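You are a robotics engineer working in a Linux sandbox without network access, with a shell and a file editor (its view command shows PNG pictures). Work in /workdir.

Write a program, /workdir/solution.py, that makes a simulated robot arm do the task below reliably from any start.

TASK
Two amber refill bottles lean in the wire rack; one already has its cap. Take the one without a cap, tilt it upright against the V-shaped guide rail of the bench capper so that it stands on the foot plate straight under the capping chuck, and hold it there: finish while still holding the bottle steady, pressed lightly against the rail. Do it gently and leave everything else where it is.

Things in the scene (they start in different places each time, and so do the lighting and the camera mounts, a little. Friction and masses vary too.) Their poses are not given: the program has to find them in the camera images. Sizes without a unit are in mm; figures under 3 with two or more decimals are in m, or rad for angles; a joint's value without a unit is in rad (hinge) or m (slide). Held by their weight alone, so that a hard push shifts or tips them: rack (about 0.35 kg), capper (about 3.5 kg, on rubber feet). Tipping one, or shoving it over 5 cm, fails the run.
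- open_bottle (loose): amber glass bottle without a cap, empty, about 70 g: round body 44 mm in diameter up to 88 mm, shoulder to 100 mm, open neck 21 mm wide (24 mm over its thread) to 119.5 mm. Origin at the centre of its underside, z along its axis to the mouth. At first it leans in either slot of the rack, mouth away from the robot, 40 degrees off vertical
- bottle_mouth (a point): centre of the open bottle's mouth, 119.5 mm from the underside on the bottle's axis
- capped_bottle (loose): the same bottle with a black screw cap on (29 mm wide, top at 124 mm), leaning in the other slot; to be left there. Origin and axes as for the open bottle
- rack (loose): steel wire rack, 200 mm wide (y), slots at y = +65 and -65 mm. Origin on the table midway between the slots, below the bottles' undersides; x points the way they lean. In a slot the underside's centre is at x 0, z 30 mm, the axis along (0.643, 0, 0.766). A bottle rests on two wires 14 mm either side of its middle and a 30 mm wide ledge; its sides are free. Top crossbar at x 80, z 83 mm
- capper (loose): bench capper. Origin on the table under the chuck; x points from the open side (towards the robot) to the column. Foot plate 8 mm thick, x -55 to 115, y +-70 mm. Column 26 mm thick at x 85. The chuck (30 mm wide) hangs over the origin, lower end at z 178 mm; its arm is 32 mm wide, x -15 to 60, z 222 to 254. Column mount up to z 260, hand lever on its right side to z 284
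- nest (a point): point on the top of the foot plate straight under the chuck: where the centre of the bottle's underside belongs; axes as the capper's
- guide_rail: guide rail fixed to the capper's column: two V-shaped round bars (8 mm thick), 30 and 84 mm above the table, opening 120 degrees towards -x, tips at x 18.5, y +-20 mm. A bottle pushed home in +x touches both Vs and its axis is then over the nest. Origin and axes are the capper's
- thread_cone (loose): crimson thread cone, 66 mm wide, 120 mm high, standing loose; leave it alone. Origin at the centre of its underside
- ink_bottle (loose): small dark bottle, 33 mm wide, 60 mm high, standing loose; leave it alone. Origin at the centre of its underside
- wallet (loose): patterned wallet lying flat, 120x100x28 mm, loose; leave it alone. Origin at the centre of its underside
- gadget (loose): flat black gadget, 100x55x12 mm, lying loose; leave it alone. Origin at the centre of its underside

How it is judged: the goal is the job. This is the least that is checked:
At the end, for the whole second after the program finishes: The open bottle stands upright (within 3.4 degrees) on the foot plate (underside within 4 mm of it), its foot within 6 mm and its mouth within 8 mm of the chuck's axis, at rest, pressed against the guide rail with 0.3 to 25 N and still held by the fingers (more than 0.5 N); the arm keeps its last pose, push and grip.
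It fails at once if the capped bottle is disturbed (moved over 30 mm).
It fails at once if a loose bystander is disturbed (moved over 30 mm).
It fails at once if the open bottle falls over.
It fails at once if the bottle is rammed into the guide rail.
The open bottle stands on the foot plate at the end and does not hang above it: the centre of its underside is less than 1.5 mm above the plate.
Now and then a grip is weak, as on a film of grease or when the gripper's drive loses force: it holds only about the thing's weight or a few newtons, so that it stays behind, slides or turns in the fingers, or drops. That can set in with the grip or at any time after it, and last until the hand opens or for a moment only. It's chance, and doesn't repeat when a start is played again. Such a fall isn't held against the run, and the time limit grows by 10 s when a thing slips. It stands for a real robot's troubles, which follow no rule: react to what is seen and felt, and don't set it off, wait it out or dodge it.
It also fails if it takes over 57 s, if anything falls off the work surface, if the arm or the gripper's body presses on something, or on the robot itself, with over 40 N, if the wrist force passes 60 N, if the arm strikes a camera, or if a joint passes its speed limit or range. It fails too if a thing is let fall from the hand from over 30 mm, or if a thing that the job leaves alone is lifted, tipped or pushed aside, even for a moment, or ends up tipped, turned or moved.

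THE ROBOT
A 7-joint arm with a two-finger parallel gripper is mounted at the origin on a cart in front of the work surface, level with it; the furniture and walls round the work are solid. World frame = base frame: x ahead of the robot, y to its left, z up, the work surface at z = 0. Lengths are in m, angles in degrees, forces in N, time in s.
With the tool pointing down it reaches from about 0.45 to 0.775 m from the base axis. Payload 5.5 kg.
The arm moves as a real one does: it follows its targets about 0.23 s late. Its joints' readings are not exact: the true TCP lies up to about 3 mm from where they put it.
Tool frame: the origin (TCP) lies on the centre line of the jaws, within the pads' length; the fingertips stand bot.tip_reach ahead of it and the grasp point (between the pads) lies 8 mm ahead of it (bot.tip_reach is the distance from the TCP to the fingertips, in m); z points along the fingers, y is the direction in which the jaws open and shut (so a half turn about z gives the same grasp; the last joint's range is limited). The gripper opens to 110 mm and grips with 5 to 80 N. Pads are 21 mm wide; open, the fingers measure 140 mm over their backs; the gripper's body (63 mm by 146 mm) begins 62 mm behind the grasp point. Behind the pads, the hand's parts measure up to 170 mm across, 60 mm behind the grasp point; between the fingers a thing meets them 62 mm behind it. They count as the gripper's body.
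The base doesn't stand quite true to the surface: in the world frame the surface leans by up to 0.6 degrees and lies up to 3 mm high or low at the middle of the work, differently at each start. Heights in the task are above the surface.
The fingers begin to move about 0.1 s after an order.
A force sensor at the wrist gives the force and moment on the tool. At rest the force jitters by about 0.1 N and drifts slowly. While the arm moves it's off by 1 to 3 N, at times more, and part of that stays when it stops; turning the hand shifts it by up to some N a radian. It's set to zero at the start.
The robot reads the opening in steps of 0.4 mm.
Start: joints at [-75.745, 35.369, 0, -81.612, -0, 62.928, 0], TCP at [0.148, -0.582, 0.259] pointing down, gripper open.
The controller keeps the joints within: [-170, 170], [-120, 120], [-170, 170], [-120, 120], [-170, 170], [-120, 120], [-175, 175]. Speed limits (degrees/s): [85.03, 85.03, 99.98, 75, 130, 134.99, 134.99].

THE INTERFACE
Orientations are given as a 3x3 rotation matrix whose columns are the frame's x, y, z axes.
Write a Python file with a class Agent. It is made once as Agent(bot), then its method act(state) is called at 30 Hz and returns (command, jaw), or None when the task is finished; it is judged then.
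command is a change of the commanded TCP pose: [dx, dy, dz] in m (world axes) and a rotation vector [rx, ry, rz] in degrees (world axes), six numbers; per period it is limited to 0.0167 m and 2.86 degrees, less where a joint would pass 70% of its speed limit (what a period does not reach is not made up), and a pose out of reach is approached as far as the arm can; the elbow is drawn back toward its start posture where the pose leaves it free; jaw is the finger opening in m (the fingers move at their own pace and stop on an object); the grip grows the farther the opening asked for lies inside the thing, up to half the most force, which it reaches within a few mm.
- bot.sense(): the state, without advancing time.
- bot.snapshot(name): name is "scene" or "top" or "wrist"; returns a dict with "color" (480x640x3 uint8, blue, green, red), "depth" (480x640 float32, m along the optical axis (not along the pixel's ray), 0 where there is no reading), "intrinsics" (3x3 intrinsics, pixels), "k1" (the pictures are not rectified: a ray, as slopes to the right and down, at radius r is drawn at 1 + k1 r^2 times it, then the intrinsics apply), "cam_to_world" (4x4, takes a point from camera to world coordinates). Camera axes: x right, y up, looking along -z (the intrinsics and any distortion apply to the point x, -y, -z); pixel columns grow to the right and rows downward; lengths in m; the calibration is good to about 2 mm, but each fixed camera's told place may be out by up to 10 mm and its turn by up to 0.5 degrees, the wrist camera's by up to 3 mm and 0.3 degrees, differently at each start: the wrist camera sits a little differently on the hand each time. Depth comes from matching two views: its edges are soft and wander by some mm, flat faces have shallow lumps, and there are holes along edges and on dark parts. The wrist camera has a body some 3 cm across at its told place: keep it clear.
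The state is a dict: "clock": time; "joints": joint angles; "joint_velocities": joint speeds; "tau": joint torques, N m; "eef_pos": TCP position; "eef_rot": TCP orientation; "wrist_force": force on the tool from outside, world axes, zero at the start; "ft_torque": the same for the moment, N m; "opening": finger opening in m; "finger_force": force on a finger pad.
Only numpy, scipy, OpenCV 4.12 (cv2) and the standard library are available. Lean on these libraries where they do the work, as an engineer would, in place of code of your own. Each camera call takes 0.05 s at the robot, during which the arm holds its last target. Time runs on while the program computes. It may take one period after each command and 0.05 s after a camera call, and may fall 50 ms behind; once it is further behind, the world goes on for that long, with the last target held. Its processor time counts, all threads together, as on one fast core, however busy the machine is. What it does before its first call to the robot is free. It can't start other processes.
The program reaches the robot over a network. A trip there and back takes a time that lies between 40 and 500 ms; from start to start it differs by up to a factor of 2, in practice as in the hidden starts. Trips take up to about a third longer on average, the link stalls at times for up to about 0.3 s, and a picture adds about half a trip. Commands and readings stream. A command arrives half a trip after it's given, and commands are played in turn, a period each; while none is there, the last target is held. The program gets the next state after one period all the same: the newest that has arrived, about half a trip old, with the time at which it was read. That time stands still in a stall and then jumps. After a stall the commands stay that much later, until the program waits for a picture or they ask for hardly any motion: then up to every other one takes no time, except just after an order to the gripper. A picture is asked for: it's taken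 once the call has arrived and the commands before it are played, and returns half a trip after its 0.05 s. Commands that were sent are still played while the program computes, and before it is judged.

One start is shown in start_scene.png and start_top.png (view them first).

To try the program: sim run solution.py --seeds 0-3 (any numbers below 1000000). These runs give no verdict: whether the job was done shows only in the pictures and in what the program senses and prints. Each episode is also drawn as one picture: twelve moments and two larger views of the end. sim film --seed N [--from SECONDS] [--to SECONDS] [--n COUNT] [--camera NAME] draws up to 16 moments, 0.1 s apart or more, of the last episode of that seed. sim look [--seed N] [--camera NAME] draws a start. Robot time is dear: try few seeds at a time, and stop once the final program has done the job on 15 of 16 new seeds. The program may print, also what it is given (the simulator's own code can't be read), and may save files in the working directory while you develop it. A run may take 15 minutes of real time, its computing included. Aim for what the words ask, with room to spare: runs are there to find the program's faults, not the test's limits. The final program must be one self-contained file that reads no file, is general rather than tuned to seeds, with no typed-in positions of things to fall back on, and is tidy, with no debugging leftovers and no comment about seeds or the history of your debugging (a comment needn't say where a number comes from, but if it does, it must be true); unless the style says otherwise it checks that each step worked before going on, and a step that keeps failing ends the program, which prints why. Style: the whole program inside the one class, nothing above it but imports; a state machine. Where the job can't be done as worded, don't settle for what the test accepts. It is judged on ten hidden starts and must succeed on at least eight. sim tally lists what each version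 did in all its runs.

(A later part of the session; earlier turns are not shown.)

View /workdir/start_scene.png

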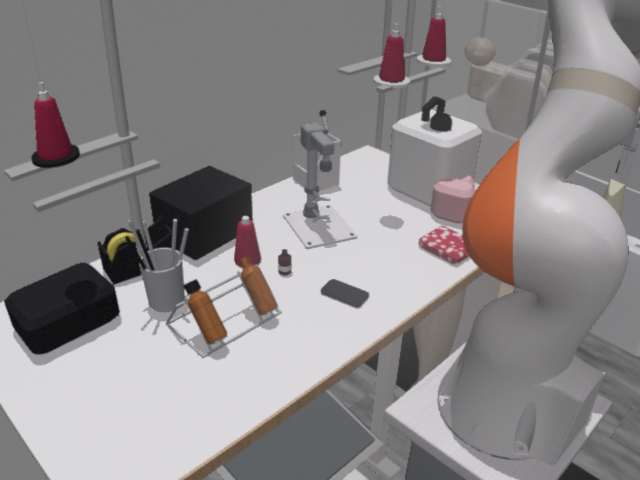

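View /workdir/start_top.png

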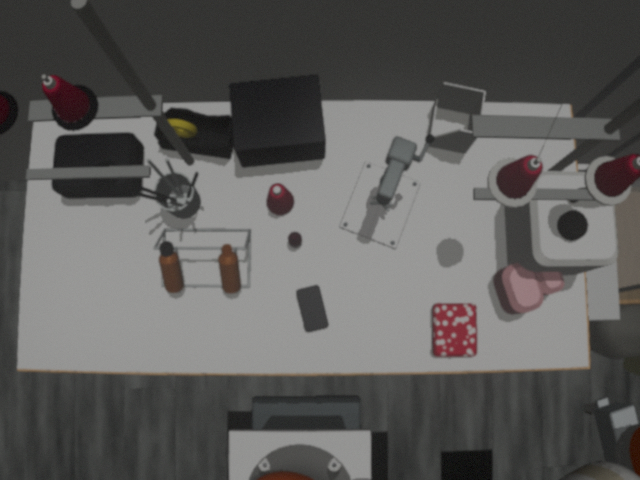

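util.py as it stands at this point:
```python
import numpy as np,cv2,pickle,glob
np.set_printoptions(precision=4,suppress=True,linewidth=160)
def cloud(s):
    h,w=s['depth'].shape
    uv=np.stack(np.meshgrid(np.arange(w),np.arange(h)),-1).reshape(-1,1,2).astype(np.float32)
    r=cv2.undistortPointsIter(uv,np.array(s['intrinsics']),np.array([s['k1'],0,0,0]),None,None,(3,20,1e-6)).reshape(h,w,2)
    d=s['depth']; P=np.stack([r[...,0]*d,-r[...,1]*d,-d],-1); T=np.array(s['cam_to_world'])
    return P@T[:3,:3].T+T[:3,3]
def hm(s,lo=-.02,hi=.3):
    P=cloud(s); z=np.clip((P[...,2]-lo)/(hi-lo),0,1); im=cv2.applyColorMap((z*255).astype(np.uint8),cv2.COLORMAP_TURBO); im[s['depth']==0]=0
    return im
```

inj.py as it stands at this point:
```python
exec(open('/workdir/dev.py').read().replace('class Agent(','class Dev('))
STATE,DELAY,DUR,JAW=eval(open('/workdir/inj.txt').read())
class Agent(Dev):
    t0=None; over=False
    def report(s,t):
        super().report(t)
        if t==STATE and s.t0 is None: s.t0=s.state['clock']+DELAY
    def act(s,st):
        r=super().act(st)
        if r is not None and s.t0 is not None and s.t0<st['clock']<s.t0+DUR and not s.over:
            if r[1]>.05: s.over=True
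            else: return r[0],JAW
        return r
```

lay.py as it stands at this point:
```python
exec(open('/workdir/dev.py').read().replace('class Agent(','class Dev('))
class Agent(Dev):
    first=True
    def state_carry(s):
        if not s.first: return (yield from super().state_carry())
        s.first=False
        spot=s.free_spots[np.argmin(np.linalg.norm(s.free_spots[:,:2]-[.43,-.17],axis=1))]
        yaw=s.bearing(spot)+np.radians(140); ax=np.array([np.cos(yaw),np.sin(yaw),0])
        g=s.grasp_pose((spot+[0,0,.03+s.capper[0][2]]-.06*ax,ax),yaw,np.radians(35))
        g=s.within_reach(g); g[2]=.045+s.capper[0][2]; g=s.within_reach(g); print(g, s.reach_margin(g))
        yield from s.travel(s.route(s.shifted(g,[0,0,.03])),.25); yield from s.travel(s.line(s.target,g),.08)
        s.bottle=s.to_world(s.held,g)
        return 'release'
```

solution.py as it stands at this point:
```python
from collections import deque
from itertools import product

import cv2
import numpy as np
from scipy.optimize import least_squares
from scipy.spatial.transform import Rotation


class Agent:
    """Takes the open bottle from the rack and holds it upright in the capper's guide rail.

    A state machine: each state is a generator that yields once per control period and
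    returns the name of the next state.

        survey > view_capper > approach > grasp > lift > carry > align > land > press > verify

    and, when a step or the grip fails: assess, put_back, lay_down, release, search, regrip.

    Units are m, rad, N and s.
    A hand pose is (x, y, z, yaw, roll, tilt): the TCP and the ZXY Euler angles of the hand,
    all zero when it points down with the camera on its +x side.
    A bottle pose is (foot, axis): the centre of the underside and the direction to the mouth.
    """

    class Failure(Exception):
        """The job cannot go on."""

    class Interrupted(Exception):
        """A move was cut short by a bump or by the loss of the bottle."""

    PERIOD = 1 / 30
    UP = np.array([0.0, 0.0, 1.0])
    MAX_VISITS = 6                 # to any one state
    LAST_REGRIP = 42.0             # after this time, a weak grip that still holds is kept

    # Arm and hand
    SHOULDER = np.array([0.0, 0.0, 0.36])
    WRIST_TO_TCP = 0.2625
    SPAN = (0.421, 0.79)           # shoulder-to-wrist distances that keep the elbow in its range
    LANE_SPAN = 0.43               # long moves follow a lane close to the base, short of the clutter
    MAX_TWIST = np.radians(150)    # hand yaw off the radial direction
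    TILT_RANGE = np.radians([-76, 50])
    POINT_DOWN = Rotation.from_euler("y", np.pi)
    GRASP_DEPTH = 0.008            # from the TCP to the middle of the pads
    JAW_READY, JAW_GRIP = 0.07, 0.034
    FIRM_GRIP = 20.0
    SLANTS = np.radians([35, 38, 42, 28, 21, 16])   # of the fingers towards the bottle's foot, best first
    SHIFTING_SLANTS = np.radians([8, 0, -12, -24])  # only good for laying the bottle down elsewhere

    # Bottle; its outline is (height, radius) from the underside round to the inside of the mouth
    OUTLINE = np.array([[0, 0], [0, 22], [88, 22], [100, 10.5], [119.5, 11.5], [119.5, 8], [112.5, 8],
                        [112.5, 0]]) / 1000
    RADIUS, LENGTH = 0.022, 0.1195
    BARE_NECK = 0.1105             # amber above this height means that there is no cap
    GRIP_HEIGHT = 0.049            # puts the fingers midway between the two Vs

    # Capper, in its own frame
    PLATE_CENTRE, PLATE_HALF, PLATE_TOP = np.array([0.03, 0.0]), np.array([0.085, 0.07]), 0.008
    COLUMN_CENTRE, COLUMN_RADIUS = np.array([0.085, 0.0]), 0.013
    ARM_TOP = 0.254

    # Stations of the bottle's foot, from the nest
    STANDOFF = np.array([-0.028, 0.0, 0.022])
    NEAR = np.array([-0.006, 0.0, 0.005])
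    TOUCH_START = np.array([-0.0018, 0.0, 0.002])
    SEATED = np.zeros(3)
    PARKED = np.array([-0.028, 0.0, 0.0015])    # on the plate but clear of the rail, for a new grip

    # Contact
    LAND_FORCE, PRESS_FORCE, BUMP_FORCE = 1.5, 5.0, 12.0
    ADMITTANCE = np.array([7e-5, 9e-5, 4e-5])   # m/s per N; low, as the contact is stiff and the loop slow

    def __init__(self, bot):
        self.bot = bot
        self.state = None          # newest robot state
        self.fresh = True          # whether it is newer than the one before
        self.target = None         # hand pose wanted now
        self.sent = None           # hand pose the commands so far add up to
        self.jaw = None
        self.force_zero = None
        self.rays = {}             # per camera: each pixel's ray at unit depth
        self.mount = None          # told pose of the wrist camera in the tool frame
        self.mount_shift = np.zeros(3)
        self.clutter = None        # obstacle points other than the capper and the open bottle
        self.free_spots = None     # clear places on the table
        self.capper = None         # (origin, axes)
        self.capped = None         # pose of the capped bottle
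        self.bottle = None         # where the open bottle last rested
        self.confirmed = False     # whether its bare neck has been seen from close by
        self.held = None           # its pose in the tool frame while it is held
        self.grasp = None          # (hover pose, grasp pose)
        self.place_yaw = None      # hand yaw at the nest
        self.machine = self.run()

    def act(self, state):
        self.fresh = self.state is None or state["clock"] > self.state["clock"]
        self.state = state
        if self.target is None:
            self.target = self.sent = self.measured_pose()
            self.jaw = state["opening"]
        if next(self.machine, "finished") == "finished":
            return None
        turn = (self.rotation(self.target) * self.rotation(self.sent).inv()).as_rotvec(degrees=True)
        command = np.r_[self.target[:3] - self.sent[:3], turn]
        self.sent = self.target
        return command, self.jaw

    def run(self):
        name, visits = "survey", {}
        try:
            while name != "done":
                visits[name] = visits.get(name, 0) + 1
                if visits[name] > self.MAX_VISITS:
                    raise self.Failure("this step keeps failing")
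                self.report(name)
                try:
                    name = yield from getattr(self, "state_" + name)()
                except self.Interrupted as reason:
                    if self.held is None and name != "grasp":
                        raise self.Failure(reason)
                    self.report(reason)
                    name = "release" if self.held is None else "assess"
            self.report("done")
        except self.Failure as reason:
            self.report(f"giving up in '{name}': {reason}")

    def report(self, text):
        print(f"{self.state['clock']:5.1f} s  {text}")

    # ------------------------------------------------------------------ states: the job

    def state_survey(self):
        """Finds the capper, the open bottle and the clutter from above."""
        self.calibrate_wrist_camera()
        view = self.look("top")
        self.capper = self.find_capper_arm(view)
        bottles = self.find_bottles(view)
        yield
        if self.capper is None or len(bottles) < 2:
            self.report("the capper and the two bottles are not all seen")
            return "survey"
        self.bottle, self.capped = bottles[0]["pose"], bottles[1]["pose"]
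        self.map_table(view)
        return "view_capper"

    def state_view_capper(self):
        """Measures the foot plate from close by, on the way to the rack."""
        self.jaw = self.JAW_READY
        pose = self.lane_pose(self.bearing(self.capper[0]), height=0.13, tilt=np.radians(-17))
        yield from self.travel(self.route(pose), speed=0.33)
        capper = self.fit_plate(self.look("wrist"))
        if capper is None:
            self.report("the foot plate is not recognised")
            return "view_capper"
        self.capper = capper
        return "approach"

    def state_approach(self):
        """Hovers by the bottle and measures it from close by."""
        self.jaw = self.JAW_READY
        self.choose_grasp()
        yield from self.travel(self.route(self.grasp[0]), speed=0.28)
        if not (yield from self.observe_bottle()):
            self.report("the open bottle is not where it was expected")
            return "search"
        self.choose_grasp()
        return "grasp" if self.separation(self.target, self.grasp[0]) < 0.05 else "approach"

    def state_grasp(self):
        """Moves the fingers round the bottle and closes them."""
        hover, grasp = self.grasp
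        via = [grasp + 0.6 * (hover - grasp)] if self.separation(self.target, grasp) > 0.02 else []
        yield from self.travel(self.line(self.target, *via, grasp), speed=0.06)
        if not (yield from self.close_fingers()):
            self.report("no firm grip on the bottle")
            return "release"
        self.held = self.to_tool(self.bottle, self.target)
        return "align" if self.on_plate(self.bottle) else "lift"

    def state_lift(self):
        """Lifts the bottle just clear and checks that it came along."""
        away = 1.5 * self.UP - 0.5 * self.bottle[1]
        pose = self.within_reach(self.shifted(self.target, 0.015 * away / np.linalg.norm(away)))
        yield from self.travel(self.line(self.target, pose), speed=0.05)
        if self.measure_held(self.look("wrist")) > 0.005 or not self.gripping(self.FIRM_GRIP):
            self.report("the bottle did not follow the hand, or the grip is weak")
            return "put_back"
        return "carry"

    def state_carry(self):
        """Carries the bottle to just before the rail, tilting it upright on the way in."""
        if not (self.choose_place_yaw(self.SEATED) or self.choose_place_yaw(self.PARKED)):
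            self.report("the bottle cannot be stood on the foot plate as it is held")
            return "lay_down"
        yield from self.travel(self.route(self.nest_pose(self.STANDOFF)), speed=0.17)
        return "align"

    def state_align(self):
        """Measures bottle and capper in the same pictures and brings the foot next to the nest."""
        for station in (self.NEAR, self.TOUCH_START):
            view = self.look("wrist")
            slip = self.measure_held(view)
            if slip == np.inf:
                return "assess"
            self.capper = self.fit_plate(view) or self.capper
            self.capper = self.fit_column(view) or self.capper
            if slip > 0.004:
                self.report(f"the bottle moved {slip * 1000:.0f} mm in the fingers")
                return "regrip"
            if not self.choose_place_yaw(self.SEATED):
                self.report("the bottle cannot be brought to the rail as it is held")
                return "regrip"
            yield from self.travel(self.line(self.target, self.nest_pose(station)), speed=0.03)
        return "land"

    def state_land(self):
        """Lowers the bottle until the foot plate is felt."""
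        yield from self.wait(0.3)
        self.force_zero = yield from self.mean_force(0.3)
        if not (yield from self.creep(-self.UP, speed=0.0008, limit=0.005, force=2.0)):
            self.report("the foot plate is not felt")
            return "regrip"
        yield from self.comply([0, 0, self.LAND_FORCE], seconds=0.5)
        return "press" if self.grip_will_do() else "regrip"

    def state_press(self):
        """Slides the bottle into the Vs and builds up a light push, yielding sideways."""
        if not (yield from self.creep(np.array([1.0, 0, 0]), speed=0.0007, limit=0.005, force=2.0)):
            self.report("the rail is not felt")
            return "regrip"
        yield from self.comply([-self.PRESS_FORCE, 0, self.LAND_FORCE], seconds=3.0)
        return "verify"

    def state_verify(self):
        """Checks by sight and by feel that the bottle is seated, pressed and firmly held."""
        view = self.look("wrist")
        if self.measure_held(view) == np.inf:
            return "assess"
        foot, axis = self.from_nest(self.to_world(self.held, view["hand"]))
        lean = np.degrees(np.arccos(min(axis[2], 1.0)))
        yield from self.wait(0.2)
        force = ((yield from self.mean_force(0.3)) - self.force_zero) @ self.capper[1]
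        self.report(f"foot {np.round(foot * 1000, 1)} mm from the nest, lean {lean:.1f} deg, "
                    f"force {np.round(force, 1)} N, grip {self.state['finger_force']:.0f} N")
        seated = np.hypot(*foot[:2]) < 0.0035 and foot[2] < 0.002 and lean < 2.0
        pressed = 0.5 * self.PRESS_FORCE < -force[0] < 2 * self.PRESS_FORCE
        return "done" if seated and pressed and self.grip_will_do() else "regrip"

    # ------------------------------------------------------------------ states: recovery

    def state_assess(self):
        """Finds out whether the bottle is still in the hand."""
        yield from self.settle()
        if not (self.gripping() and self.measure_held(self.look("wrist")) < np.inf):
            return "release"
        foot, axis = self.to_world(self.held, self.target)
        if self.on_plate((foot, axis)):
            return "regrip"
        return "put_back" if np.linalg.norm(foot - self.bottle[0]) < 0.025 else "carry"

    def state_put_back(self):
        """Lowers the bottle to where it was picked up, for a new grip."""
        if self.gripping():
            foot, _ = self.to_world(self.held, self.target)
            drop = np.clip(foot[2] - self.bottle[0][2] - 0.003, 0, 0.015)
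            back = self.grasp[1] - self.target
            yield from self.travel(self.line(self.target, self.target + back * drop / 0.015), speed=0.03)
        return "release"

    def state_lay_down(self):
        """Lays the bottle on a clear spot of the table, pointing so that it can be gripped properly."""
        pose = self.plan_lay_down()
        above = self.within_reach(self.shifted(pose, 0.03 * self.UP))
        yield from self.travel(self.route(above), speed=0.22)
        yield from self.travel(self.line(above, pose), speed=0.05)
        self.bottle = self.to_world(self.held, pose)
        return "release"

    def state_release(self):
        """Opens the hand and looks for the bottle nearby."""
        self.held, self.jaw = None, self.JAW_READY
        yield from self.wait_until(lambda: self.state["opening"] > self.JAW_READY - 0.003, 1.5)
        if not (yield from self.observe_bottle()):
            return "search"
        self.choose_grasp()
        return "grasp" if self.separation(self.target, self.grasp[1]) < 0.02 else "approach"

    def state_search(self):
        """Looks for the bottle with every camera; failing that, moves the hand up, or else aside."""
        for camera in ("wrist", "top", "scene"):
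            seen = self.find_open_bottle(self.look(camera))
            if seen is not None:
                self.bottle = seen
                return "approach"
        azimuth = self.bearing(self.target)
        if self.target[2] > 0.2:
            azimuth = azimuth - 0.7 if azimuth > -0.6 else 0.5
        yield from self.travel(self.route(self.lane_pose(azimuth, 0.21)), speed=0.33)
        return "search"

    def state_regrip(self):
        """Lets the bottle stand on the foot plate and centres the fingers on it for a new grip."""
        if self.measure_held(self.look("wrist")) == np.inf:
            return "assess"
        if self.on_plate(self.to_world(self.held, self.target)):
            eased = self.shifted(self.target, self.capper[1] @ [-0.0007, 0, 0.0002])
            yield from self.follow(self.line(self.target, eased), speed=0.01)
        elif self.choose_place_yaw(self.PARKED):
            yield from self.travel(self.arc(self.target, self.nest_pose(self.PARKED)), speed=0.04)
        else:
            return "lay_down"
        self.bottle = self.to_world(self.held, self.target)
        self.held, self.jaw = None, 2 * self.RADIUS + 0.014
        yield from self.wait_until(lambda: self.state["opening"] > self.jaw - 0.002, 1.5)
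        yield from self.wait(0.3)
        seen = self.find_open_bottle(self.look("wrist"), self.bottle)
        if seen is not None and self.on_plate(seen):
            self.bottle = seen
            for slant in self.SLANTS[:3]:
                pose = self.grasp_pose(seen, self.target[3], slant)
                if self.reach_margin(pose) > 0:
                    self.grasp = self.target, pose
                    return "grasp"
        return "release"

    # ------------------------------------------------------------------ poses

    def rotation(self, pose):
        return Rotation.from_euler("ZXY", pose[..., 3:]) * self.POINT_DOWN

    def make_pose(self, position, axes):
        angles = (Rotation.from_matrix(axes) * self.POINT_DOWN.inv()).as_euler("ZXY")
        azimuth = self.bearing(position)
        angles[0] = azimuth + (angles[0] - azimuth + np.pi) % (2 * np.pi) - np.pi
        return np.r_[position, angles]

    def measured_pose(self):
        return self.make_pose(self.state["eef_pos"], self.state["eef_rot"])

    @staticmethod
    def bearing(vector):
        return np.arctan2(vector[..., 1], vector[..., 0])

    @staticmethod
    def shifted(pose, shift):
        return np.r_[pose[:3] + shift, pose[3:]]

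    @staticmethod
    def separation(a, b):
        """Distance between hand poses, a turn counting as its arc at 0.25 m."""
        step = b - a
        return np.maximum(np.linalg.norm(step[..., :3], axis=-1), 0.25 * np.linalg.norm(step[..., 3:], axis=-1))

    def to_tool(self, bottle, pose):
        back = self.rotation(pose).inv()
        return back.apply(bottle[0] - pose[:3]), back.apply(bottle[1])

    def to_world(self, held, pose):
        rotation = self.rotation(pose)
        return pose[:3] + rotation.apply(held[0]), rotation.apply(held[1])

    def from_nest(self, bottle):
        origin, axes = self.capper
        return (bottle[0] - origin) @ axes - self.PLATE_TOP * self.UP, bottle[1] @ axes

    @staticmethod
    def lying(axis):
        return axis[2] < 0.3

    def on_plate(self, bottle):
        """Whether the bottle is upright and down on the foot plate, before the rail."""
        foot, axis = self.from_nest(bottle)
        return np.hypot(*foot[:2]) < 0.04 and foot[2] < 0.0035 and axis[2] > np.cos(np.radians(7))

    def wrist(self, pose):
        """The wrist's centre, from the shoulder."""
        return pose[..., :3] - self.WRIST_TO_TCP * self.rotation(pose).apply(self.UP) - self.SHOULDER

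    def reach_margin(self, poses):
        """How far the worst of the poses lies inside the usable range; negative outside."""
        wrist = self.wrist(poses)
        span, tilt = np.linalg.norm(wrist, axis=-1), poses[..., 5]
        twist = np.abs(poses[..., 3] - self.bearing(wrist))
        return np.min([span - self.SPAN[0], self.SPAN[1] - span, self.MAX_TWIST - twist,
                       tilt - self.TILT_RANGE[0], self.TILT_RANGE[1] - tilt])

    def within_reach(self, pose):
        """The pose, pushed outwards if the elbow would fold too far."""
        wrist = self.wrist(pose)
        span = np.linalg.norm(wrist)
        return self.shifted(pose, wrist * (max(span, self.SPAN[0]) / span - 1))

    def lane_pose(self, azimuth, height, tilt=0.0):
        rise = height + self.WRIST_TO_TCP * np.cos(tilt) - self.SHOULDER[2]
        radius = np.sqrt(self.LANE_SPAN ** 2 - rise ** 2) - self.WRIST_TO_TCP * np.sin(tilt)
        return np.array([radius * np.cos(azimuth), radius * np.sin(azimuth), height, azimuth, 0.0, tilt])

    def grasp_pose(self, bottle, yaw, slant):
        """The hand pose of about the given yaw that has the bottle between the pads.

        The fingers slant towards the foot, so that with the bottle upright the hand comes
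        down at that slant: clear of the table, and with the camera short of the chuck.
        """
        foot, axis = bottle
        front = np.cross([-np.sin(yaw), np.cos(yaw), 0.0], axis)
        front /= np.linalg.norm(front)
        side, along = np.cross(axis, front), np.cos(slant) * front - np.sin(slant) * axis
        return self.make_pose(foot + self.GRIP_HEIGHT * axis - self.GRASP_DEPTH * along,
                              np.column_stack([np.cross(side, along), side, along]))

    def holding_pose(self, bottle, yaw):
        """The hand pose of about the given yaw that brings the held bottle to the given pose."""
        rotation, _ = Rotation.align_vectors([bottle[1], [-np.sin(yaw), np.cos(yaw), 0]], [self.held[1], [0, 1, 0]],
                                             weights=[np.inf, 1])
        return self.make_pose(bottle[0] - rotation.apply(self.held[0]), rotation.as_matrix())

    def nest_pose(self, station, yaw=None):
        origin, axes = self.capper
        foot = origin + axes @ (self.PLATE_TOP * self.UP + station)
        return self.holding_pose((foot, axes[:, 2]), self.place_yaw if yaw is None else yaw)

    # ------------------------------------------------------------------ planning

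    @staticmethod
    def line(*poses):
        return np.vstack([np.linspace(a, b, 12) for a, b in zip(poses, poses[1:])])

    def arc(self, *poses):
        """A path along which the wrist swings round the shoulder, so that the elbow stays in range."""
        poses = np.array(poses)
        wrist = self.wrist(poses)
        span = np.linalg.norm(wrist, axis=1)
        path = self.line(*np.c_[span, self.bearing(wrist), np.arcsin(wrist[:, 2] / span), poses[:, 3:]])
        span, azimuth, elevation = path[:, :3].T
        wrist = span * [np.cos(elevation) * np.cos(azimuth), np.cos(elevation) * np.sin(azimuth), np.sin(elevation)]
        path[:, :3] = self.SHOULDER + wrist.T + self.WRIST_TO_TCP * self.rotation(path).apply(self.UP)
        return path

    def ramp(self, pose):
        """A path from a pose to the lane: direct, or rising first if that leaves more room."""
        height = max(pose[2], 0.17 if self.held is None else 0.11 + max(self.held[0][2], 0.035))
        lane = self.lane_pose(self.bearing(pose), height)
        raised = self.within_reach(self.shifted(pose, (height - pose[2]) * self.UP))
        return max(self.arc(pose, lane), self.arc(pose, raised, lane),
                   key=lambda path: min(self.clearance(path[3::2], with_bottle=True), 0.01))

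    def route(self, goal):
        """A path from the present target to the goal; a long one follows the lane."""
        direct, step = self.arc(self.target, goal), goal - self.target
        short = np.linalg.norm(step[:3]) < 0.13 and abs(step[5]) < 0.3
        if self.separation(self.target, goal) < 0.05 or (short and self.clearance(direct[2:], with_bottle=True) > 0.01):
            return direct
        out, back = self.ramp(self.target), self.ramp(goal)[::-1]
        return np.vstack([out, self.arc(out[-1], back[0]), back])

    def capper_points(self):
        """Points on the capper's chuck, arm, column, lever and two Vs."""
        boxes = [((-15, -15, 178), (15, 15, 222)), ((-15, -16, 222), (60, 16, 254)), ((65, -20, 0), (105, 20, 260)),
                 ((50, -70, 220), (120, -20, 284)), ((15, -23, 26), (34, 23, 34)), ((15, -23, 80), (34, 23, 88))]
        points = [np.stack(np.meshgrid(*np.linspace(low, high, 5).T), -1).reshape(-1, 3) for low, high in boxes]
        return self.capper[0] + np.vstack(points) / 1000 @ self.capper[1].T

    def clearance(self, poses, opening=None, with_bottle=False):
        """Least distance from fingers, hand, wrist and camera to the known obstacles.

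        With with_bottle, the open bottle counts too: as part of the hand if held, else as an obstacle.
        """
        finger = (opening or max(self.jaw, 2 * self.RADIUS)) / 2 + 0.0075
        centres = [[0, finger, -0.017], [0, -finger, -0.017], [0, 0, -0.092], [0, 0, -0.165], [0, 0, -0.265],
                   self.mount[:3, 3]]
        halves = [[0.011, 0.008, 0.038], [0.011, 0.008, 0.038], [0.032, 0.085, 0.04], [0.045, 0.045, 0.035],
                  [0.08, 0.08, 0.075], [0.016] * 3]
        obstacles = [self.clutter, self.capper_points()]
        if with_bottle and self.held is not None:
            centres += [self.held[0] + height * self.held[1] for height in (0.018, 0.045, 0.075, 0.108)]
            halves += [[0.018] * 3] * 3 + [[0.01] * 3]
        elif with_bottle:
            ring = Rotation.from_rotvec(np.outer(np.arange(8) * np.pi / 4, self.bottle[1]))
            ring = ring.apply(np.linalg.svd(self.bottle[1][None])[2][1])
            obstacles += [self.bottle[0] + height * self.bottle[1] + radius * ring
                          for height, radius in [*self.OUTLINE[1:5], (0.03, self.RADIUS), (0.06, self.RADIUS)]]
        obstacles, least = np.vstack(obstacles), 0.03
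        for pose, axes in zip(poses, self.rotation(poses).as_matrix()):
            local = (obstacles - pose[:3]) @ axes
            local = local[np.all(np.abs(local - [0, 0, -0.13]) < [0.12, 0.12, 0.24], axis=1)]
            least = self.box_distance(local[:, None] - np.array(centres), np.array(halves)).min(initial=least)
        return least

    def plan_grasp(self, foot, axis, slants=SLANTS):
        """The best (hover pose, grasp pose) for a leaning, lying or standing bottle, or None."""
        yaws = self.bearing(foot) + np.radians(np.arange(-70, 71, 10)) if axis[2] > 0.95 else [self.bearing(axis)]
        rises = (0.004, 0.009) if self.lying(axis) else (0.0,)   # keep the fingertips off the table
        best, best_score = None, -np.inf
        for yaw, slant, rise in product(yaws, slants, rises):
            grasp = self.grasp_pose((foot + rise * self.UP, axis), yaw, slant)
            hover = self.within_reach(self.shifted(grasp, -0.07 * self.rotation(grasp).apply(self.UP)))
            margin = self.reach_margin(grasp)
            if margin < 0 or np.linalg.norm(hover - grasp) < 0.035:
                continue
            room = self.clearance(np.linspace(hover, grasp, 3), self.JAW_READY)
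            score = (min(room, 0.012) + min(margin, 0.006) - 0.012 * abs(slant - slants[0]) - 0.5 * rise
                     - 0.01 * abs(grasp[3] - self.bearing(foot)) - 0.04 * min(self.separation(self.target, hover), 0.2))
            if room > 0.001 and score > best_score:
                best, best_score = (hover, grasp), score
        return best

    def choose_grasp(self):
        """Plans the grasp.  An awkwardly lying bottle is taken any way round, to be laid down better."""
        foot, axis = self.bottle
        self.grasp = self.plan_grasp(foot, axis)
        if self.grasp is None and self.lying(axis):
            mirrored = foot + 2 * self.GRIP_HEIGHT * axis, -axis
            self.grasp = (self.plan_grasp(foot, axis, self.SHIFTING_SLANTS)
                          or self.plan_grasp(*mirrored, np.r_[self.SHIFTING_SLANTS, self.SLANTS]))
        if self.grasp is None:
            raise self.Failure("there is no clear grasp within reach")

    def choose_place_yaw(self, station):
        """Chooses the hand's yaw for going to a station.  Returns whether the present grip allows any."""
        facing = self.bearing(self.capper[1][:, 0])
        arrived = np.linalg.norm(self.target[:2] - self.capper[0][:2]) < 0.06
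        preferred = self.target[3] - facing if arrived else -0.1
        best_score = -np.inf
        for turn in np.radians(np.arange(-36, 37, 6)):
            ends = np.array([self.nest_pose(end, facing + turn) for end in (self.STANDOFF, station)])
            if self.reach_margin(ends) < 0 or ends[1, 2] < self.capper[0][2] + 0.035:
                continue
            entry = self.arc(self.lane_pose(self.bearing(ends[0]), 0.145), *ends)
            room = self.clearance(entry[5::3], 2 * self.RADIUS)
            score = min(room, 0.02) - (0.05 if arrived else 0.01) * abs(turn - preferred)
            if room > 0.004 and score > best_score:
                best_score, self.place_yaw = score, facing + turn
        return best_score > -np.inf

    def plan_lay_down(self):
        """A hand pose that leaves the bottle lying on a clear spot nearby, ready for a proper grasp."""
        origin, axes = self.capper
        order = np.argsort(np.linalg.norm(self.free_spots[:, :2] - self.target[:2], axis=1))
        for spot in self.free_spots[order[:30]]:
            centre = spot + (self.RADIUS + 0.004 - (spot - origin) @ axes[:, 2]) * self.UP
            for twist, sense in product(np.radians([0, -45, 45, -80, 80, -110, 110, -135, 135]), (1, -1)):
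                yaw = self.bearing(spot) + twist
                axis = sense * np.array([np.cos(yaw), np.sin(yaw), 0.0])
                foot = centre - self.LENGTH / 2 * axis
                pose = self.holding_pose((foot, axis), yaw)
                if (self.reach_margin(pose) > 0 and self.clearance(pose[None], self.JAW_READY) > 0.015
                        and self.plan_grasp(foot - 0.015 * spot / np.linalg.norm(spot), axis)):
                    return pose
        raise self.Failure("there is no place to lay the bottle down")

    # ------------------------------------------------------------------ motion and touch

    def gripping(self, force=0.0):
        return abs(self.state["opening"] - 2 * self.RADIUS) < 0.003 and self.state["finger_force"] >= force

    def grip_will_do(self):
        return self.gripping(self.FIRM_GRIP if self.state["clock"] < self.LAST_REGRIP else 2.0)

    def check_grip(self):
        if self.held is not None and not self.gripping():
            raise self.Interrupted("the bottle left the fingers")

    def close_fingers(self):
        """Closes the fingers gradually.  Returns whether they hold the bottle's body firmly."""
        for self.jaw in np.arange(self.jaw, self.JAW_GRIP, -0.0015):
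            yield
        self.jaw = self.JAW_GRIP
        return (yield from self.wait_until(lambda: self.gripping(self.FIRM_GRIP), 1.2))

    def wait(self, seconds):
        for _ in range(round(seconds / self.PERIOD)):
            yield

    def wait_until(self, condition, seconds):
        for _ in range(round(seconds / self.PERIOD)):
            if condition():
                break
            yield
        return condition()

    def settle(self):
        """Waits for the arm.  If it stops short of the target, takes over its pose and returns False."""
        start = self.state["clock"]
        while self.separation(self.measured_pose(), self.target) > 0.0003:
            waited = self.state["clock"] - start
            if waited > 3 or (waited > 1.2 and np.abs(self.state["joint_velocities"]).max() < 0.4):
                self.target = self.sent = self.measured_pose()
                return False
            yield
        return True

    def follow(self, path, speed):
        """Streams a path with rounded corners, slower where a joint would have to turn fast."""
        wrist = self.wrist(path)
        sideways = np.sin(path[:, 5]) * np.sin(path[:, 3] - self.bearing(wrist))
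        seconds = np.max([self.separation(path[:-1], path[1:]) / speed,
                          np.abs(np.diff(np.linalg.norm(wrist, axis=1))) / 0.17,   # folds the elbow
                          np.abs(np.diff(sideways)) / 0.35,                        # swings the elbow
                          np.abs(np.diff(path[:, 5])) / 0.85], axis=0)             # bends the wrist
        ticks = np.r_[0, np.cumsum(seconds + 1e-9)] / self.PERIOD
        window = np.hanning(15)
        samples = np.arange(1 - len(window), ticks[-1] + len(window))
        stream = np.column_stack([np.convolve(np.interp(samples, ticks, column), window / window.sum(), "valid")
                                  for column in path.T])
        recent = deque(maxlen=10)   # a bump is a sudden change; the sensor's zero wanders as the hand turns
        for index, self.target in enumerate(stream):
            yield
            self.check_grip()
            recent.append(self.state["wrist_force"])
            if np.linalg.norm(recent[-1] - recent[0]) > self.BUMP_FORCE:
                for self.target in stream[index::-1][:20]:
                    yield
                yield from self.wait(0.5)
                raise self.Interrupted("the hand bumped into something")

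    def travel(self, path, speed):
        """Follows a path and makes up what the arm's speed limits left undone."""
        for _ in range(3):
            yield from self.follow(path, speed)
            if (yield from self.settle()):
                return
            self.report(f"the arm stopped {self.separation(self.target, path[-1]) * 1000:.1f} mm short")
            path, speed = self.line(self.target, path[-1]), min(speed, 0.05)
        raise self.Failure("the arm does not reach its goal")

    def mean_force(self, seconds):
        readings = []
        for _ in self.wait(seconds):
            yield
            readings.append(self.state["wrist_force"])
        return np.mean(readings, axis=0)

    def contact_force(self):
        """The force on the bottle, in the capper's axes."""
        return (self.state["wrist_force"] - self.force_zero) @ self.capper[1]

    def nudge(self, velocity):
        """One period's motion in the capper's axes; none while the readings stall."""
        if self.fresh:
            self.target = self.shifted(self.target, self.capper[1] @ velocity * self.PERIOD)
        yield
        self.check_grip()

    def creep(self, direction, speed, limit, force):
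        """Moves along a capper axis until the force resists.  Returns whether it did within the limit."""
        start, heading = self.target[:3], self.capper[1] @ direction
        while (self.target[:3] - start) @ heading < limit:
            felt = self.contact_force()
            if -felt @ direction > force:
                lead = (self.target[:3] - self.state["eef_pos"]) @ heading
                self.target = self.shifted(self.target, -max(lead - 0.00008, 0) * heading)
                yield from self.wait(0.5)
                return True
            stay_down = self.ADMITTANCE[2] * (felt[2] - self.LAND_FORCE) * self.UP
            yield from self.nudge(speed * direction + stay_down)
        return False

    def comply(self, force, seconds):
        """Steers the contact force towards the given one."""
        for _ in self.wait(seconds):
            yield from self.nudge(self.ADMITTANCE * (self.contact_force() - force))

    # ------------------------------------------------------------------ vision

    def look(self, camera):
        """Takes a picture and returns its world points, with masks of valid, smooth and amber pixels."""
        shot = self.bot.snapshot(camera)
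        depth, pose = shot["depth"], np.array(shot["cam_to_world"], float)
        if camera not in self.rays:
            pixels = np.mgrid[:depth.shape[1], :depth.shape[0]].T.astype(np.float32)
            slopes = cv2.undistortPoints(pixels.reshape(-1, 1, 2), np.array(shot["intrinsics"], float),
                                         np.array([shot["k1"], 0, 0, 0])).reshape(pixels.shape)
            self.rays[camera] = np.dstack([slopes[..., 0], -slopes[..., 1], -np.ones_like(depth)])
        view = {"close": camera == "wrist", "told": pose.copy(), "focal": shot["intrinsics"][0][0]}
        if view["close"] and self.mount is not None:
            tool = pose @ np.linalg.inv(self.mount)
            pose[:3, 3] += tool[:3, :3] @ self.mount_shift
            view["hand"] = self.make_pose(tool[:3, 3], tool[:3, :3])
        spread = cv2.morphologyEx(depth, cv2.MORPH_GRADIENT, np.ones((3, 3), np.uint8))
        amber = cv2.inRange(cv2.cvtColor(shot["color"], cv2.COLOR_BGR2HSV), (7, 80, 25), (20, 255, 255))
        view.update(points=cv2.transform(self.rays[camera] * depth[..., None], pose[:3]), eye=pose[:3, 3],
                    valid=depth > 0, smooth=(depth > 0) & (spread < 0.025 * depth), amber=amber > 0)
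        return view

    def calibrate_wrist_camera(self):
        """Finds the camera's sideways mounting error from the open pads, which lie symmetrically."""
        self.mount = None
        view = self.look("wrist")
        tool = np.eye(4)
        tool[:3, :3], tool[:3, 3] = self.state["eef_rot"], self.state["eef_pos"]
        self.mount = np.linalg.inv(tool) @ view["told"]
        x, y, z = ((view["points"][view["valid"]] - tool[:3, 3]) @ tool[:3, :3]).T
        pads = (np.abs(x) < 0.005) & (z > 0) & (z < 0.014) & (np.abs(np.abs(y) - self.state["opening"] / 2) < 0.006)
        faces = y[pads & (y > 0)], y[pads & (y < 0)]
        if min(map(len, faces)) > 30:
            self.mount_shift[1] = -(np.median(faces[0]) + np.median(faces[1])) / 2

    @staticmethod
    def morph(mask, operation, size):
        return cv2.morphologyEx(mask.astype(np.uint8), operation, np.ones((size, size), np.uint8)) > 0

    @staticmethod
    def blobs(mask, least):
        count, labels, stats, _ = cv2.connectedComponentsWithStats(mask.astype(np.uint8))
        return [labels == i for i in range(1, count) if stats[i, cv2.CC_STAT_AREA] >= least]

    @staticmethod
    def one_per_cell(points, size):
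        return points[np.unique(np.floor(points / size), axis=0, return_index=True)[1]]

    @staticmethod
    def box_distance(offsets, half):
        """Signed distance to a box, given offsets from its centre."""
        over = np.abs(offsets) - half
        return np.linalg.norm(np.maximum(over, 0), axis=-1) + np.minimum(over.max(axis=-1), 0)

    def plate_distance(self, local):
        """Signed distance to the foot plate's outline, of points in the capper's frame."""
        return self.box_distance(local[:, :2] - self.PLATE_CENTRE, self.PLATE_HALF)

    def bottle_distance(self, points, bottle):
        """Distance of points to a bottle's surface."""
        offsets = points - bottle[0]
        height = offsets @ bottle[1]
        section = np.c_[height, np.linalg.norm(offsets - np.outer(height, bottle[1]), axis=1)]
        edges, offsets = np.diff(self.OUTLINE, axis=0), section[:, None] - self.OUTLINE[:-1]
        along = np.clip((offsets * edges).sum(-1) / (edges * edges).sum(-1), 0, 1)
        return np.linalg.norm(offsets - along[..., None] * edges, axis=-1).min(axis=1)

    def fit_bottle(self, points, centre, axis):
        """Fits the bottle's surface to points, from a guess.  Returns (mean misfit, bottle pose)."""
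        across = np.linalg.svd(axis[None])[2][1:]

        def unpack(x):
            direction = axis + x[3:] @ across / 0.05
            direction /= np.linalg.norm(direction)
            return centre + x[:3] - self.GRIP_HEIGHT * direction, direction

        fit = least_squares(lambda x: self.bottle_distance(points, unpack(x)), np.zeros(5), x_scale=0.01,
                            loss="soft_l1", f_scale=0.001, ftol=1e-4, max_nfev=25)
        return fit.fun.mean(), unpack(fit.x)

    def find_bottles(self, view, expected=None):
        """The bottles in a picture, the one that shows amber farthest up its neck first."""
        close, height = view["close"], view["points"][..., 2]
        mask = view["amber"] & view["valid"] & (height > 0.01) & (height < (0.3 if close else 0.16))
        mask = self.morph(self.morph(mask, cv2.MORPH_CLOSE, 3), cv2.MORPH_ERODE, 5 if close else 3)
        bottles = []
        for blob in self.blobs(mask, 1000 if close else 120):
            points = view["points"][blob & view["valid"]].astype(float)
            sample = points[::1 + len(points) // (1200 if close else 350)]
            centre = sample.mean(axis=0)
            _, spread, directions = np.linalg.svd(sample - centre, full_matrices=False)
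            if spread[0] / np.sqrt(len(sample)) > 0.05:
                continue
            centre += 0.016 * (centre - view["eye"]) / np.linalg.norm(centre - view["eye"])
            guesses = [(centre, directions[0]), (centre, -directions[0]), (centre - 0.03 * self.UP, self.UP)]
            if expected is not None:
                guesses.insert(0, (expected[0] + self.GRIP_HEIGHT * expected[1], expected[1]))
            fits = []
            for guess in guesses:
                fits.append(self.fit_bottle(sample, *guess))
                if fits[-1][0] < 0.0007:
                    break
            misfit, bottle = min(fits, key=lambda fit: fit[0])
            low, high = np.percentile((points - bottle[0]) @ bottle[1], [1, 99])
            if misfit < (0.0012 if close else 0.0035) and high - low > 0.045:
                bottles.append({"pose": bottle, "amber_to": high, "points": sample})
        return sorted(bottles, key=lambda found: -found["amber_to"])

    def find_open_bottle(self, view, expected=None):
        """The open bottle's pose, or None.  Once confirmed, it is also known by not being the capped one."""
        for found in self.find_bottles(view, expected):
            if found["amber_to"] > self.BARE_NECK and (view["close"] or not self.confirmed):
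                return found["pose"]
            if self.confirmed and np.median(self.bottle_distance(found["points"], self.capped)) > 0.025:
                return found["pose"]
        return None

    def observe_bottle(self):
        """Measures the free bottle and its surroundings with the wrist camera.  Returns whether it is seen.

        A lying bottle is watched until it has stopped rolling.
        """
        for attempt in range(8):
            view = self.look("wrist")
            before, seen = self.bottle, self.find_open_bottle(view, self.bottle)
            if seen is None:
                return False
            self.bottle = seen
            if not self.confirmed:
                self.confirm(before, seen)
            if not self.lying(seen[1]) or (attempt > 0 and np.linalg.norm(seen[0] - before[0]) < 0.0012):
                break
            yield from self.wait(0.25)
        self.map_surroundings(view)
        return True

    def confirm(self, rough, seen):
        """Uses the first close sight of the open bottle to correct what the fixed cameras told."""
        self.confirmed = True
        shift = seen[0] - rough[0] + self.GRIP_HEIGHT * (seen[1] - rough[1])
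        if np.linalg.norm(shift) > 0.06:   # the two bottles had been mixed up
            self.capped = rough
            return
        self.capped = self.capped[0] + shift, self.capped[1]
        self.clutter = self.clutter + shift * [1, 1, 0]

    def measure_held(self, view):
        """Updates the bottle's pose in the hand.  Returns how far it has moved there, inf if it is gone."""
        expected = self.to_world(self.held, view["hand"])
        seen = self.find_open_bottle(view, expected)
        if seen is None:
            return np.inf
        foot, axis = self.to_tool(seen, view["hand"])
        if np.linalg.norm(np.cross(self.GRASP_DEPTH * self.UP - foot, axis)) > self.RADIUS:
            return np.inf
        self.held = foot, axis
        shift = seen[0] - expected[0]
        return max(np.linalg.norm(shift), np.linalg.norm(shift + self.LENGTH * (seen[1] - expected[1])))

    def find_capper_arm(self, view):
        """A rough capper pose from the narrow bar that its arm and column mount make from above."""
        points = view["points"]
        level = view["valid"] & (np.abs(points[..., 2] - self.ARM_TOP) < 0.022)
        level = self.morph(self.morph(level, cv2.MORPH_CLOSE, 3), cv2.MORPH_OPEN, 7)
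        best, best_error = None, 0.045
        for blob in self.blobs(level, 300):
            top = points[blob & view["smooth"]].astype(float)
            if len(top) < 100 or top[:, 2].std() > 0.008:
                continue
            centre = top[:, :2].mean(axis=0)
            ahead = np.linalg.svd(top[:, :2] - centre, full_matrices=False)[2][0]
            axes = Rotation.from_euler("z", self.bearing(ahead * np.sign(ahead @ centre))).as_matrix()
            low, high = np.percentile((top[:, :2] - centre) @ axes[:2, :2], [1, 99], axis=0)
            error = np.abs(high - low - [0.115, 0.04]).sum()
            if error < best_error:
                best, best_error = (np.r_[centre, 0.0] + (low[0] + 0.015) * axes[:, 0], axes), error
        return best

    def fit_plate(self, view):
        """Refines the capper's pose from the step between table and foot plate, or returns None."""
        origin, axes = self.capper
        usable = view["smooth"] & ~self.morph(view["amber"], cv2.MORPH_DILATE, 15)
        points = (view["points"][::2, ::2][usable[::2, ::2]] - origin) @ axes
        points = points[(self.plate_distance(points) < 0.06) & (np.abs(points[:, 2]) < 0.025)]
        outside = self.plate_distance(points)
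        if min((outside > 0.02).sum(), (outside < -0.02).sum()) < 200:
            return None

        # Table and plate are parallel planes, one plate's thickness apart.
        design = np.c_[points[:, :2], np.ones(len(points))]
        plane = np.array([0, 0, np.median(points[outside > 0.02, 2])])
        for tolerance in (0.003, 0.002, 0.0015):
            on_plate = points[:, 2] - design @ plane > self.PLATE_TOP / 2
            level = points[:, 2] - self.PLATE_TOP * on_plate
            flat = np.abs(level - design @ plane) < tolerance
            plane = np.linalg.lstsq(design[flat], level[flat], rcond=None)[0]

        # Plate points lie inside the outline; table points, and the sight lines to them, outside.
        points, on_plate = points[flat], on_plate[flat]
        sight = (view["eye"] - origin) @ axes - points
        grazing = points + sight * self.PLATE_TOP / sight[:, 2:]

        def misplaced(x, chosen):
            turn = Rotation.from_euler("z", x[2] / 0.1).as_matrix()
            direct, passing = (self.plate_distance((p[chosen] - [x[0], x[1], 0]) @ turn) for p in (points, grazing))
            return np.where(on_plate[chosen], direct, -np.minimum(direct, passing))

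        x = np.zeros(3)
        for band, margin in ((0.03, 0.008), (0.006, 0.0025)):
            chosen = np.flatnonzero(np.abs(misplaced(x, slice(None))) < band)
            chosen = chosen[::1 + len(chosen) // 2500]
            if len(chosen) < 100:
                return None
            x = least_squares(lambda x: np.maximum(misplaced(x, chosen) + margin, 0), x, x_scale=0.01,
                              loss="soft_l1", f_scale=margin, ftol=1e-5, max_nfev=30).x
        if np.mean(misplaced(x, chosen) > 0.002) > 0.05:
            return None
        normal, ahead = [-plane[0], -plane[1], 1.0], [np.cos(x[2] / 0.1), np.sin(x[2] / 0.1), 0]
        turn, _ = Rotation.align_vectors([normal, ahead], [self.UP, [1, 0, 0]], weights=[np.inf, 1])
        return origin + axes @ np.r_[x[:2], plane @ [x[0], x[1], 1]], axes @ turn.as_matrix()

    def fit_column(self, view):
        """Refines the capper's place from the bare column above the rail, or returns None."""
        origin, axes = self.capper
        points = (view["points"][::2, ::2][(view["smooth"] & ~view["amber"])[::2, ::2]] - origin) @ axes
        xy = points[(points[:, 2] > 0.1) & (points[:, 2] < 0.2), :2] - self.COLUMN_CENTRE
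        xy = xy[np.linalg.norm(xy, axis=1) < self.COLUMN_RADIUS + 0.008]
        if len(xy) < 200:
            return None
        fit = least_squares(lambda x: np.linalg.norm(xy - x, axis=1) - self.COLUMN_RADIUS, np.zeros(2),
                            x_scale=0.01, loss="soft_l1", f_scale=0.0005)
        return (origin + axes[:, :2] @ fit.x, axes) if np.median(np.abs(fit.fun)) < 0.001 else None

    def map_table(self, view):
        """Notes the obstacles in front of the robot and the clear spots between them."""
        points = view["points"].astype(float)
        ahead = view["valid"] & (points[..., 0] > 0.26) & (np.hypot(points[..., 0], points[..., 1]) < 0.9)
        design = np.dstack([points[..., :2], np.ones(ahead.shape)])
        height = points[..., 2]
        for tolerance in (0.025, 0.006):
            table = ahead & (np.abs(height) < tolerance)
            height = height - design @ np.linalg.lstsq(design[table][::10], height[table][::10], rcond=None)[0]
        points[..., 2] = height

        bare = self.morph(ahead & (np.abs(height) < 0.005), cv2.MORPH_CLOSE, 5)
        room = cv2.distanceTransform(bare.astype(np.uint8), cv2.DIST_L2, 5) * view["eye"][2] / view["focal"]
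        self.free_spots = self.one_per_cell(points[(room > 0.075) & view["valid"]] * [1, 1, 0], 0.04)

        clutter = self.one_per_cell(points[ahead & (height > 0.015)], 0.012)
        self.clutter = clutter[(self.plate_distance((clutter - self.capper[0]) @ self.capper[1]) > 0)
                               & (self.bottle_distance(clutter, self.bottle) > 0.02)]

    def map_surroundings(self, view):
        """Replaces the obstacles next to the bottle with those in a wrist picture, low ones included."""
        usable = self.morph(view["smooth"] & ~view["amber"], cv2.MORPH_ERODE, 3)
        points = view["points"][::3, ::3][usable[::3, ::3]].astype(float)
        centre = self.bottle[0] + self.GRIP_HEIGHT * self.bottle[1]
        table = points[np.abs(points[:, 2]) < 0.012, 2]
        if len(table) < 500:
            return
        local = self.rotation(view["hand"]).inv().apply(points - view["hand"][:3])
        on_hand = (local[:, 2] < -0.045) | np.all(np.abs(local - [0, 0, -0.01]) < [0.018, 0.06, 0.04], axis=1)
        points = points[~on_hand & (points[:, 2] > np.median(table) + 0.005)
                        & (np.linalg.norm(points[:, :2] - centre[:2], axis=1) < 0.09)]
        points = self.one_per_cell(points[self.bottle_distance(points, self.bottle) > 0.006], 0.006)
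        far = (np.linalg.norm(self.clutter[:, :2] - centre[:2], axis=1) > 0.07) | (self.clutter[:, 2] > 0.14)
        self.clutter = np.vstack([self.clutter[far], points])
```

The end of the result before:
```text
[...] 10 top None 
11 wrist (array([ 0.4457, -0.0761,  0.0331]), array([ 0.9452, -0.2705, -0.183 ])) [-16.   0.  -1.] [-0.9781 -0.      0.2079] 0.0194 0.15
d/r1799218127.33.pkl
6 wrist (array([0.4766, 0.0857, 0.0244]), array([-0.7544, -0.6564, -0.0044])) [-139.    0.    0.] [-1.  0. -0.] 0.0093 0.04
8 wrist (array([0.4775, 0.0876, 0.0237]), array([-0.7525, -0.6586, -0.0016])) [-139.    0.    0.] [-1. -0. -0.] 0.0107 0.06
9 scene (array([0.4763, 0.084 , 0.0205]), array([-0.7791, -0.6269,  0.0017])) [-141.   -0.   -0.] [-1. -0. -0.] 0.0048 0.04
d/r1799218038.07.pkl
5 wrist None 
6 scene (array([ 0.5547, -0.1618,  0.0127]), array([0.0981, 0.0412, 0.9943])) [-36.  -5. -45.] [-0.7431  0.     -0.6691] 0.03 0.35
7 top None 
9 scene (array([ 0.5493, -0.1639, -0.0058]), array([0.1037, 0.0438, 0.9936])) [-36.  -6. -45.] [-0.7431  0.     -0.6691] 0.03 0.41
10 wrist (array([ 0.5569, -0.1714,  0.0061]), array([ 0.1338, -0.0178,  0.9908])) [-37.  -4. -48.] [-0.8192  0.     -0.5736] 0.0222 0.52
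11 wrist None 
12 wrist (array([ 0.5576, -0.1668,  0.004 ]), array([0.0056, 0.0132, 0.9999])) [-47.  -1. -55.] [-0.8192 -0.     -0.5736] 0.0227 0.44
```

```bash
cd /workdir; python3 - <<'E'
s=open('solution.py').read()
def rep(a,b):
    global s
    assert s.count(a)==1,a
    s=s.replace(a,b)
def between(a,b,new):
    global s
    i=s.index(a); j=s.index(b,i); s=s[:i]+new+s[j:]
rep("np.radians(150) ","np.radians(140) ")
rep('"amber_to": high,','"amber_to": high, "extent": high - low,')
rep('-found["amber_to"])','-found["extent"])')
rep("the one that shows amber farthest up its neck first.","the one with the longest stretch of amber first.")
rep('''            if found["amber_to"] > self.BARE_NECK and (view["close"] or not self.confirmed):''','''            if view["close"] and found["amber_to"] > self.BARE_NECK:''')
rep('''            self.report("the open bottle is not where it was expected")
            return "search"
''','''            self.report("the open bottle is not where it was expected")
            if self.confirmed:
                return "search"
            self.bottle, self.capped = self.capped, self.bottle
            return "approach"
''')
between("        obstacles = [self.clutter, self.capper_points()]","        obstacles, least",'''        obstacles = [self.clutter, self.capper_points(), self.bottle_points(self.capped)]
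        if with_bottle and self.held is not None:
            centres += [self.held[0] + height * self.held[1] for height in (0.018, 0.045, 0.075, 0.108)]
            halves += [[0.018] * 3] * 3 + [[0.01] * 3]
        elif with_bottle:
            obstacles.append(self.bottle_points(self.bottle))
''')
rep('''    def clearance(self''','''    def bottle_points(self, bottle):
        """Points round a bottle, cap included."""
        angles = np.arange(12) * np.pi / 6
        ring = np.c_[np.cos(angles), np.sin(angles)] @ np.linalg.svd(bottle[1][None])[2][1:]
        sections = [(height, self.RADIUS) for height in np.linspace(0, 0.088, 7)] + [(0.106, 0.0145), (0.124, 0.0145)]
        return np.vstack([bottle[0] + height * bottle[1] + radius * ring for height, radius in sections])

    def clearance(self''')
rep("obstacle points other than the capper and the open bottle","obstacle points other than the capper and the bottles")
rep('''                               & (self.bottle_distance(clutter, self.bottle) > 0.02)]''','''                               & (self.bottle_distance(clutter, self.bottle) > 0.02)
                               & (self.bottle_distance(clutter, self.capped) > 0.02)]''')
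rep("        A lying bottle is watched until it has stopped rolling.","        Out of the rack, the bottle is watched until it has stopped rolling or rocking.")
rep('''            if not self.lying(seen[1]) or (attempt > 0 and np.linalg.norm(seen[0] - before[0]) < 0.0012):''','''            leaning = not (self.lying(seen[1]) or self.standing(seen[1]))
            if leaning or (attempt > 0 and self.displacement(before, seen) < 0.002):''')
rep('''        shift = seen[0] - expected[0]
        return max(np.linalg.norm(shift), np.linalg.norm(shift + self.LENGTH * (seen[1] - expected[1])))
''','''        return self.displacement(expected, seen)
''')
rep('''    def on_plate(self''','''    @staticmethod
    def standing(axis):
        return axis[2] > 0.95

    def displacement(self, a, b):
        """How far the foot or the mouth moves between two bottle poses."""
        return max(np.linalg.norm(b[0] - a[0] + height * (b[1] - a[1])) for height in (0, self.LENGTH))

    def on_plate(self''')
rep('''        yaws = self.bearing(foot) + np.radians(np.arange(-70, 71, 10)) if axis[2] > 0.95 else [self.bearing(axis)]
''','''        yaws = [self.bearing(axis)]
        if self.standing(axis):
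            yaws = self.bearing(foot) + np.radians(np.arange(-70, 71, 10))
''')
open('solution.py','w').write(s)
E
python3 - <<'E'
from util import *
from solution import Agent
for f in sorted(glob.glob('d/*.pkl')):
    d=pickle.load(open(f,'rb')); sh=d['top'] if 'top' in d else d['shots'][1][2]
    class B:
        def snapshot(s,n): return sh
    a=Agent(B()); print([(round(float(x['extent']),4),round(float(x['amber_to']),4)) for x in a.find_bottles(a.look('top'))])
E
echo "('carry',2.8,0.3,0.05)" > inj.txt; sim run inj.py --seeds 11-14
```

```text
[(0.1089, 0.1183), (0.1024, 0.1035)]
[(0.1041, 0.1162), (0.0915, 0.1043)]
[(0.114, 0.1159), (0.0933, 0.105)]
[(0.1113, 0.1146), (0.1041, 0.1076)]
[(0.1089, 0.1183), (0.1024, 0.1035)]
[(0.1113, 0.1146), (0.1041, 0.1076)]
[(0.1108, 0.117), (0.0986, 0.1048)]
[(0.1086, 0.1159), (0.0983, 0.1037)]
[(0.1063, 0.1155), (0.0882, 0.1006)]
[(0.1129, 0.1185), (0.0969, 0.1091)]
[(0.1098, 0.1148), (0.0977, 0.1049)]
[(0.1035, 0.1125), (0.0949, 0.1021)]
[(0.1108, 0.1179), (0.0961, 0.0929)]
[(0.1087, 0.1148), (0.0943, 0.1012)]
[(0.1087, 0.1148), (0.0943, 0.1012)]
[(0.1075, 0.1151), (0.0922, 0.0874)]
[(0.1087, 0.1148), (0.0943, 0.1012)]
[(0.1084, 0.1154), (0.0959, 0.1061)]
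[(0.1161, 0.1176), (0.0903, 0.0886)]
seed 11: ran (57.45 s, 0.52 s of it while the program computed)
  peaks (forces smoothed over 0.04 s; joint_speed as a share of its limit): {'wrist_N': 2.48, 'joint_speed': 0.49}
  printed:
      0.0 s  survey
      0.5 s  view_capper
      4.4 s  approach
      7.7 s  grasp
     11.0 s  lift
     12.2 s  carry
     15.3 s  the bottle left the fingers
     15.3 s  assess
     16.0 s  release
     16.9 s  approach
     19.2 s  grasp
     22.4 s  lift
     23.6 s  carry
     23.6 s  the bottle cannot be stood on the foot plate as it is held
     23.6 s  lay_down
     27.4 s  release
     28.2 s  grasp
     30.2 s  lift
     31.4 s  carry
     31.4 s  the bottle cannot be stood on the foot plate as it is held
     31.4 s  lay_down
     34.2 s  release
     35.1 s  grasp
     37.1 s  lift
     38.3 s  carry
     38.3 s  the bottle cannot be stood on the foot plate as it is held
     38.3 s  lay_down
     41.0 s  release
     41.9 s  grasp
     43.9 s  lift
     45.1 s  carry
     45.1 s  the bottle cannot be stood on the foot plate as it is held
     45.1 s  lay_down
     47.9 s  release
     48.9 s  grasp
     50.9 s  lift
     52.1 s  carry
     52.1 s  the bottle cannot be stood on the foot plate as it is held
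     52.1 s  lay_down
     54.9 s  release
     55.7 s  giving up in 'grasp': this step keeps failing
    d/r1799218450.18.pkl
    joints [ -76.   13.  -19. -117.  -21.   16.   -0.] [ 38.  47.  23. -82.   9.  63.  59.]
seed 12: stopped at 57.00 s: out of time (57.0 s, 0.68 s of it while the program computed)
  peaks (forces smoothed over 0.04 s; joint_speed as a share of its limit): {'wrist_N': 3.2, 'joint_speed': 0.5}
  printed:
      0.0 s  survey
      0.5 s  view_capper
      4.3 s  approach
      8.1 s  grasp
     11.5 s  lift
     12.7 s  carry
     15.7 s  the bottle left the fingers
     15.7 s  assess
     16.5 s  release
     17.4 s  approach
     19.9 s  grasp
     23.2 s  lift
     24.4 s  carry
     24.4 s  the bottle cannot be stood on the foot plate as it is held
     24.4 s  lay_down
     30.2 s  release
     31.0 s  approach
     36.4 s  grasp
     39.6 s  lift
     40.8 s  carry
     48.4 s  align
     51.6 s  land
     55.1 s  press
    d/r1799218431.41.pkl
    joints [ -76.   13.  -23. -118.  -55.  -41.  -31.] [ 56.  58.  26. -82.  25.  63.  69.]
seed 13: ran (52.93 s, 0.28 s of it while the program computed)
  peaks (forces smoothed over 0.04 s; joint_speed as a share of its limit): {'wrist_N': 3.01, 'joint_speed': 0.55}
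  printed:
      0.0 s  survey
      0.5 s  view_capper
      4.4 s  approach
      8.1 s  grasp
     11.6 s  lift
     12.8 s  carry
     15.9 s  the bottle left the fingers
     15.9 s  assess
     16.6 s  release
     17.6 s  approach
     21.3 s  grasp
     24.8 s  lift
     26.1 s  the bottle did not follow the hand, or the grip is weak
     26.1 s  put_back
     27.6 s  release
     28.5 s  grasp
     30.5 s  lift
     31.7 s  carry
     36.9 s  align
     40.3 s  land
     44.1 s  press
     50.7 s  verify
     51.5 s  foot [-0.1  0.1  0.6] mm from the nest, lean 0.2 deg, force [-2.6 -0.4  1.2] N, grip 26 N
     51.5 s  done
    d/r1799218434.91.pkl
    joints [ -76.   13.   -8. -117.  -25.  -46.  -20.] [ 39.  67.  24. -58.   3.  94.  56.]
seed 14: ran (20.02 s, 0.32 s of it while the program computed)
  peaks (forces smoothed over 0.04 s; joint_speed as a share of its limit): {'wrist_N': 2.49, 'joint_speed': 0.43}
  printed:
      0.0 s  survey
      0.5 s  view_capper
      4.3 s  approach
      7.6 s  grasp
     11.0 s  lift
     12.2 s  carry
     15.3 s  the bottle left the fingers
     15.3 s  assess
     16.0 s  release
     17.9 s  search
     17.9 s  approach
     17.9 s  giving up in 'approach': there is no clear grasp within reach
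    d/r1799218338.08.pkl
    joints [ -76.   13.   -5. -117.  -23.   16.   -3.] [ 27.  43.  24. -82.   4.  63.  24.]
seed 11 drawn, picture: /workdir/pics/film_27_11.png
seed 12 drawn, picture: /workdir/pics/film_27_12.png
seed 13 drawn, picture: /workdir/pics/film_27_13.png
seed 14 drawn, picture: /workdir/pics/film_27_14.png
4 run
```

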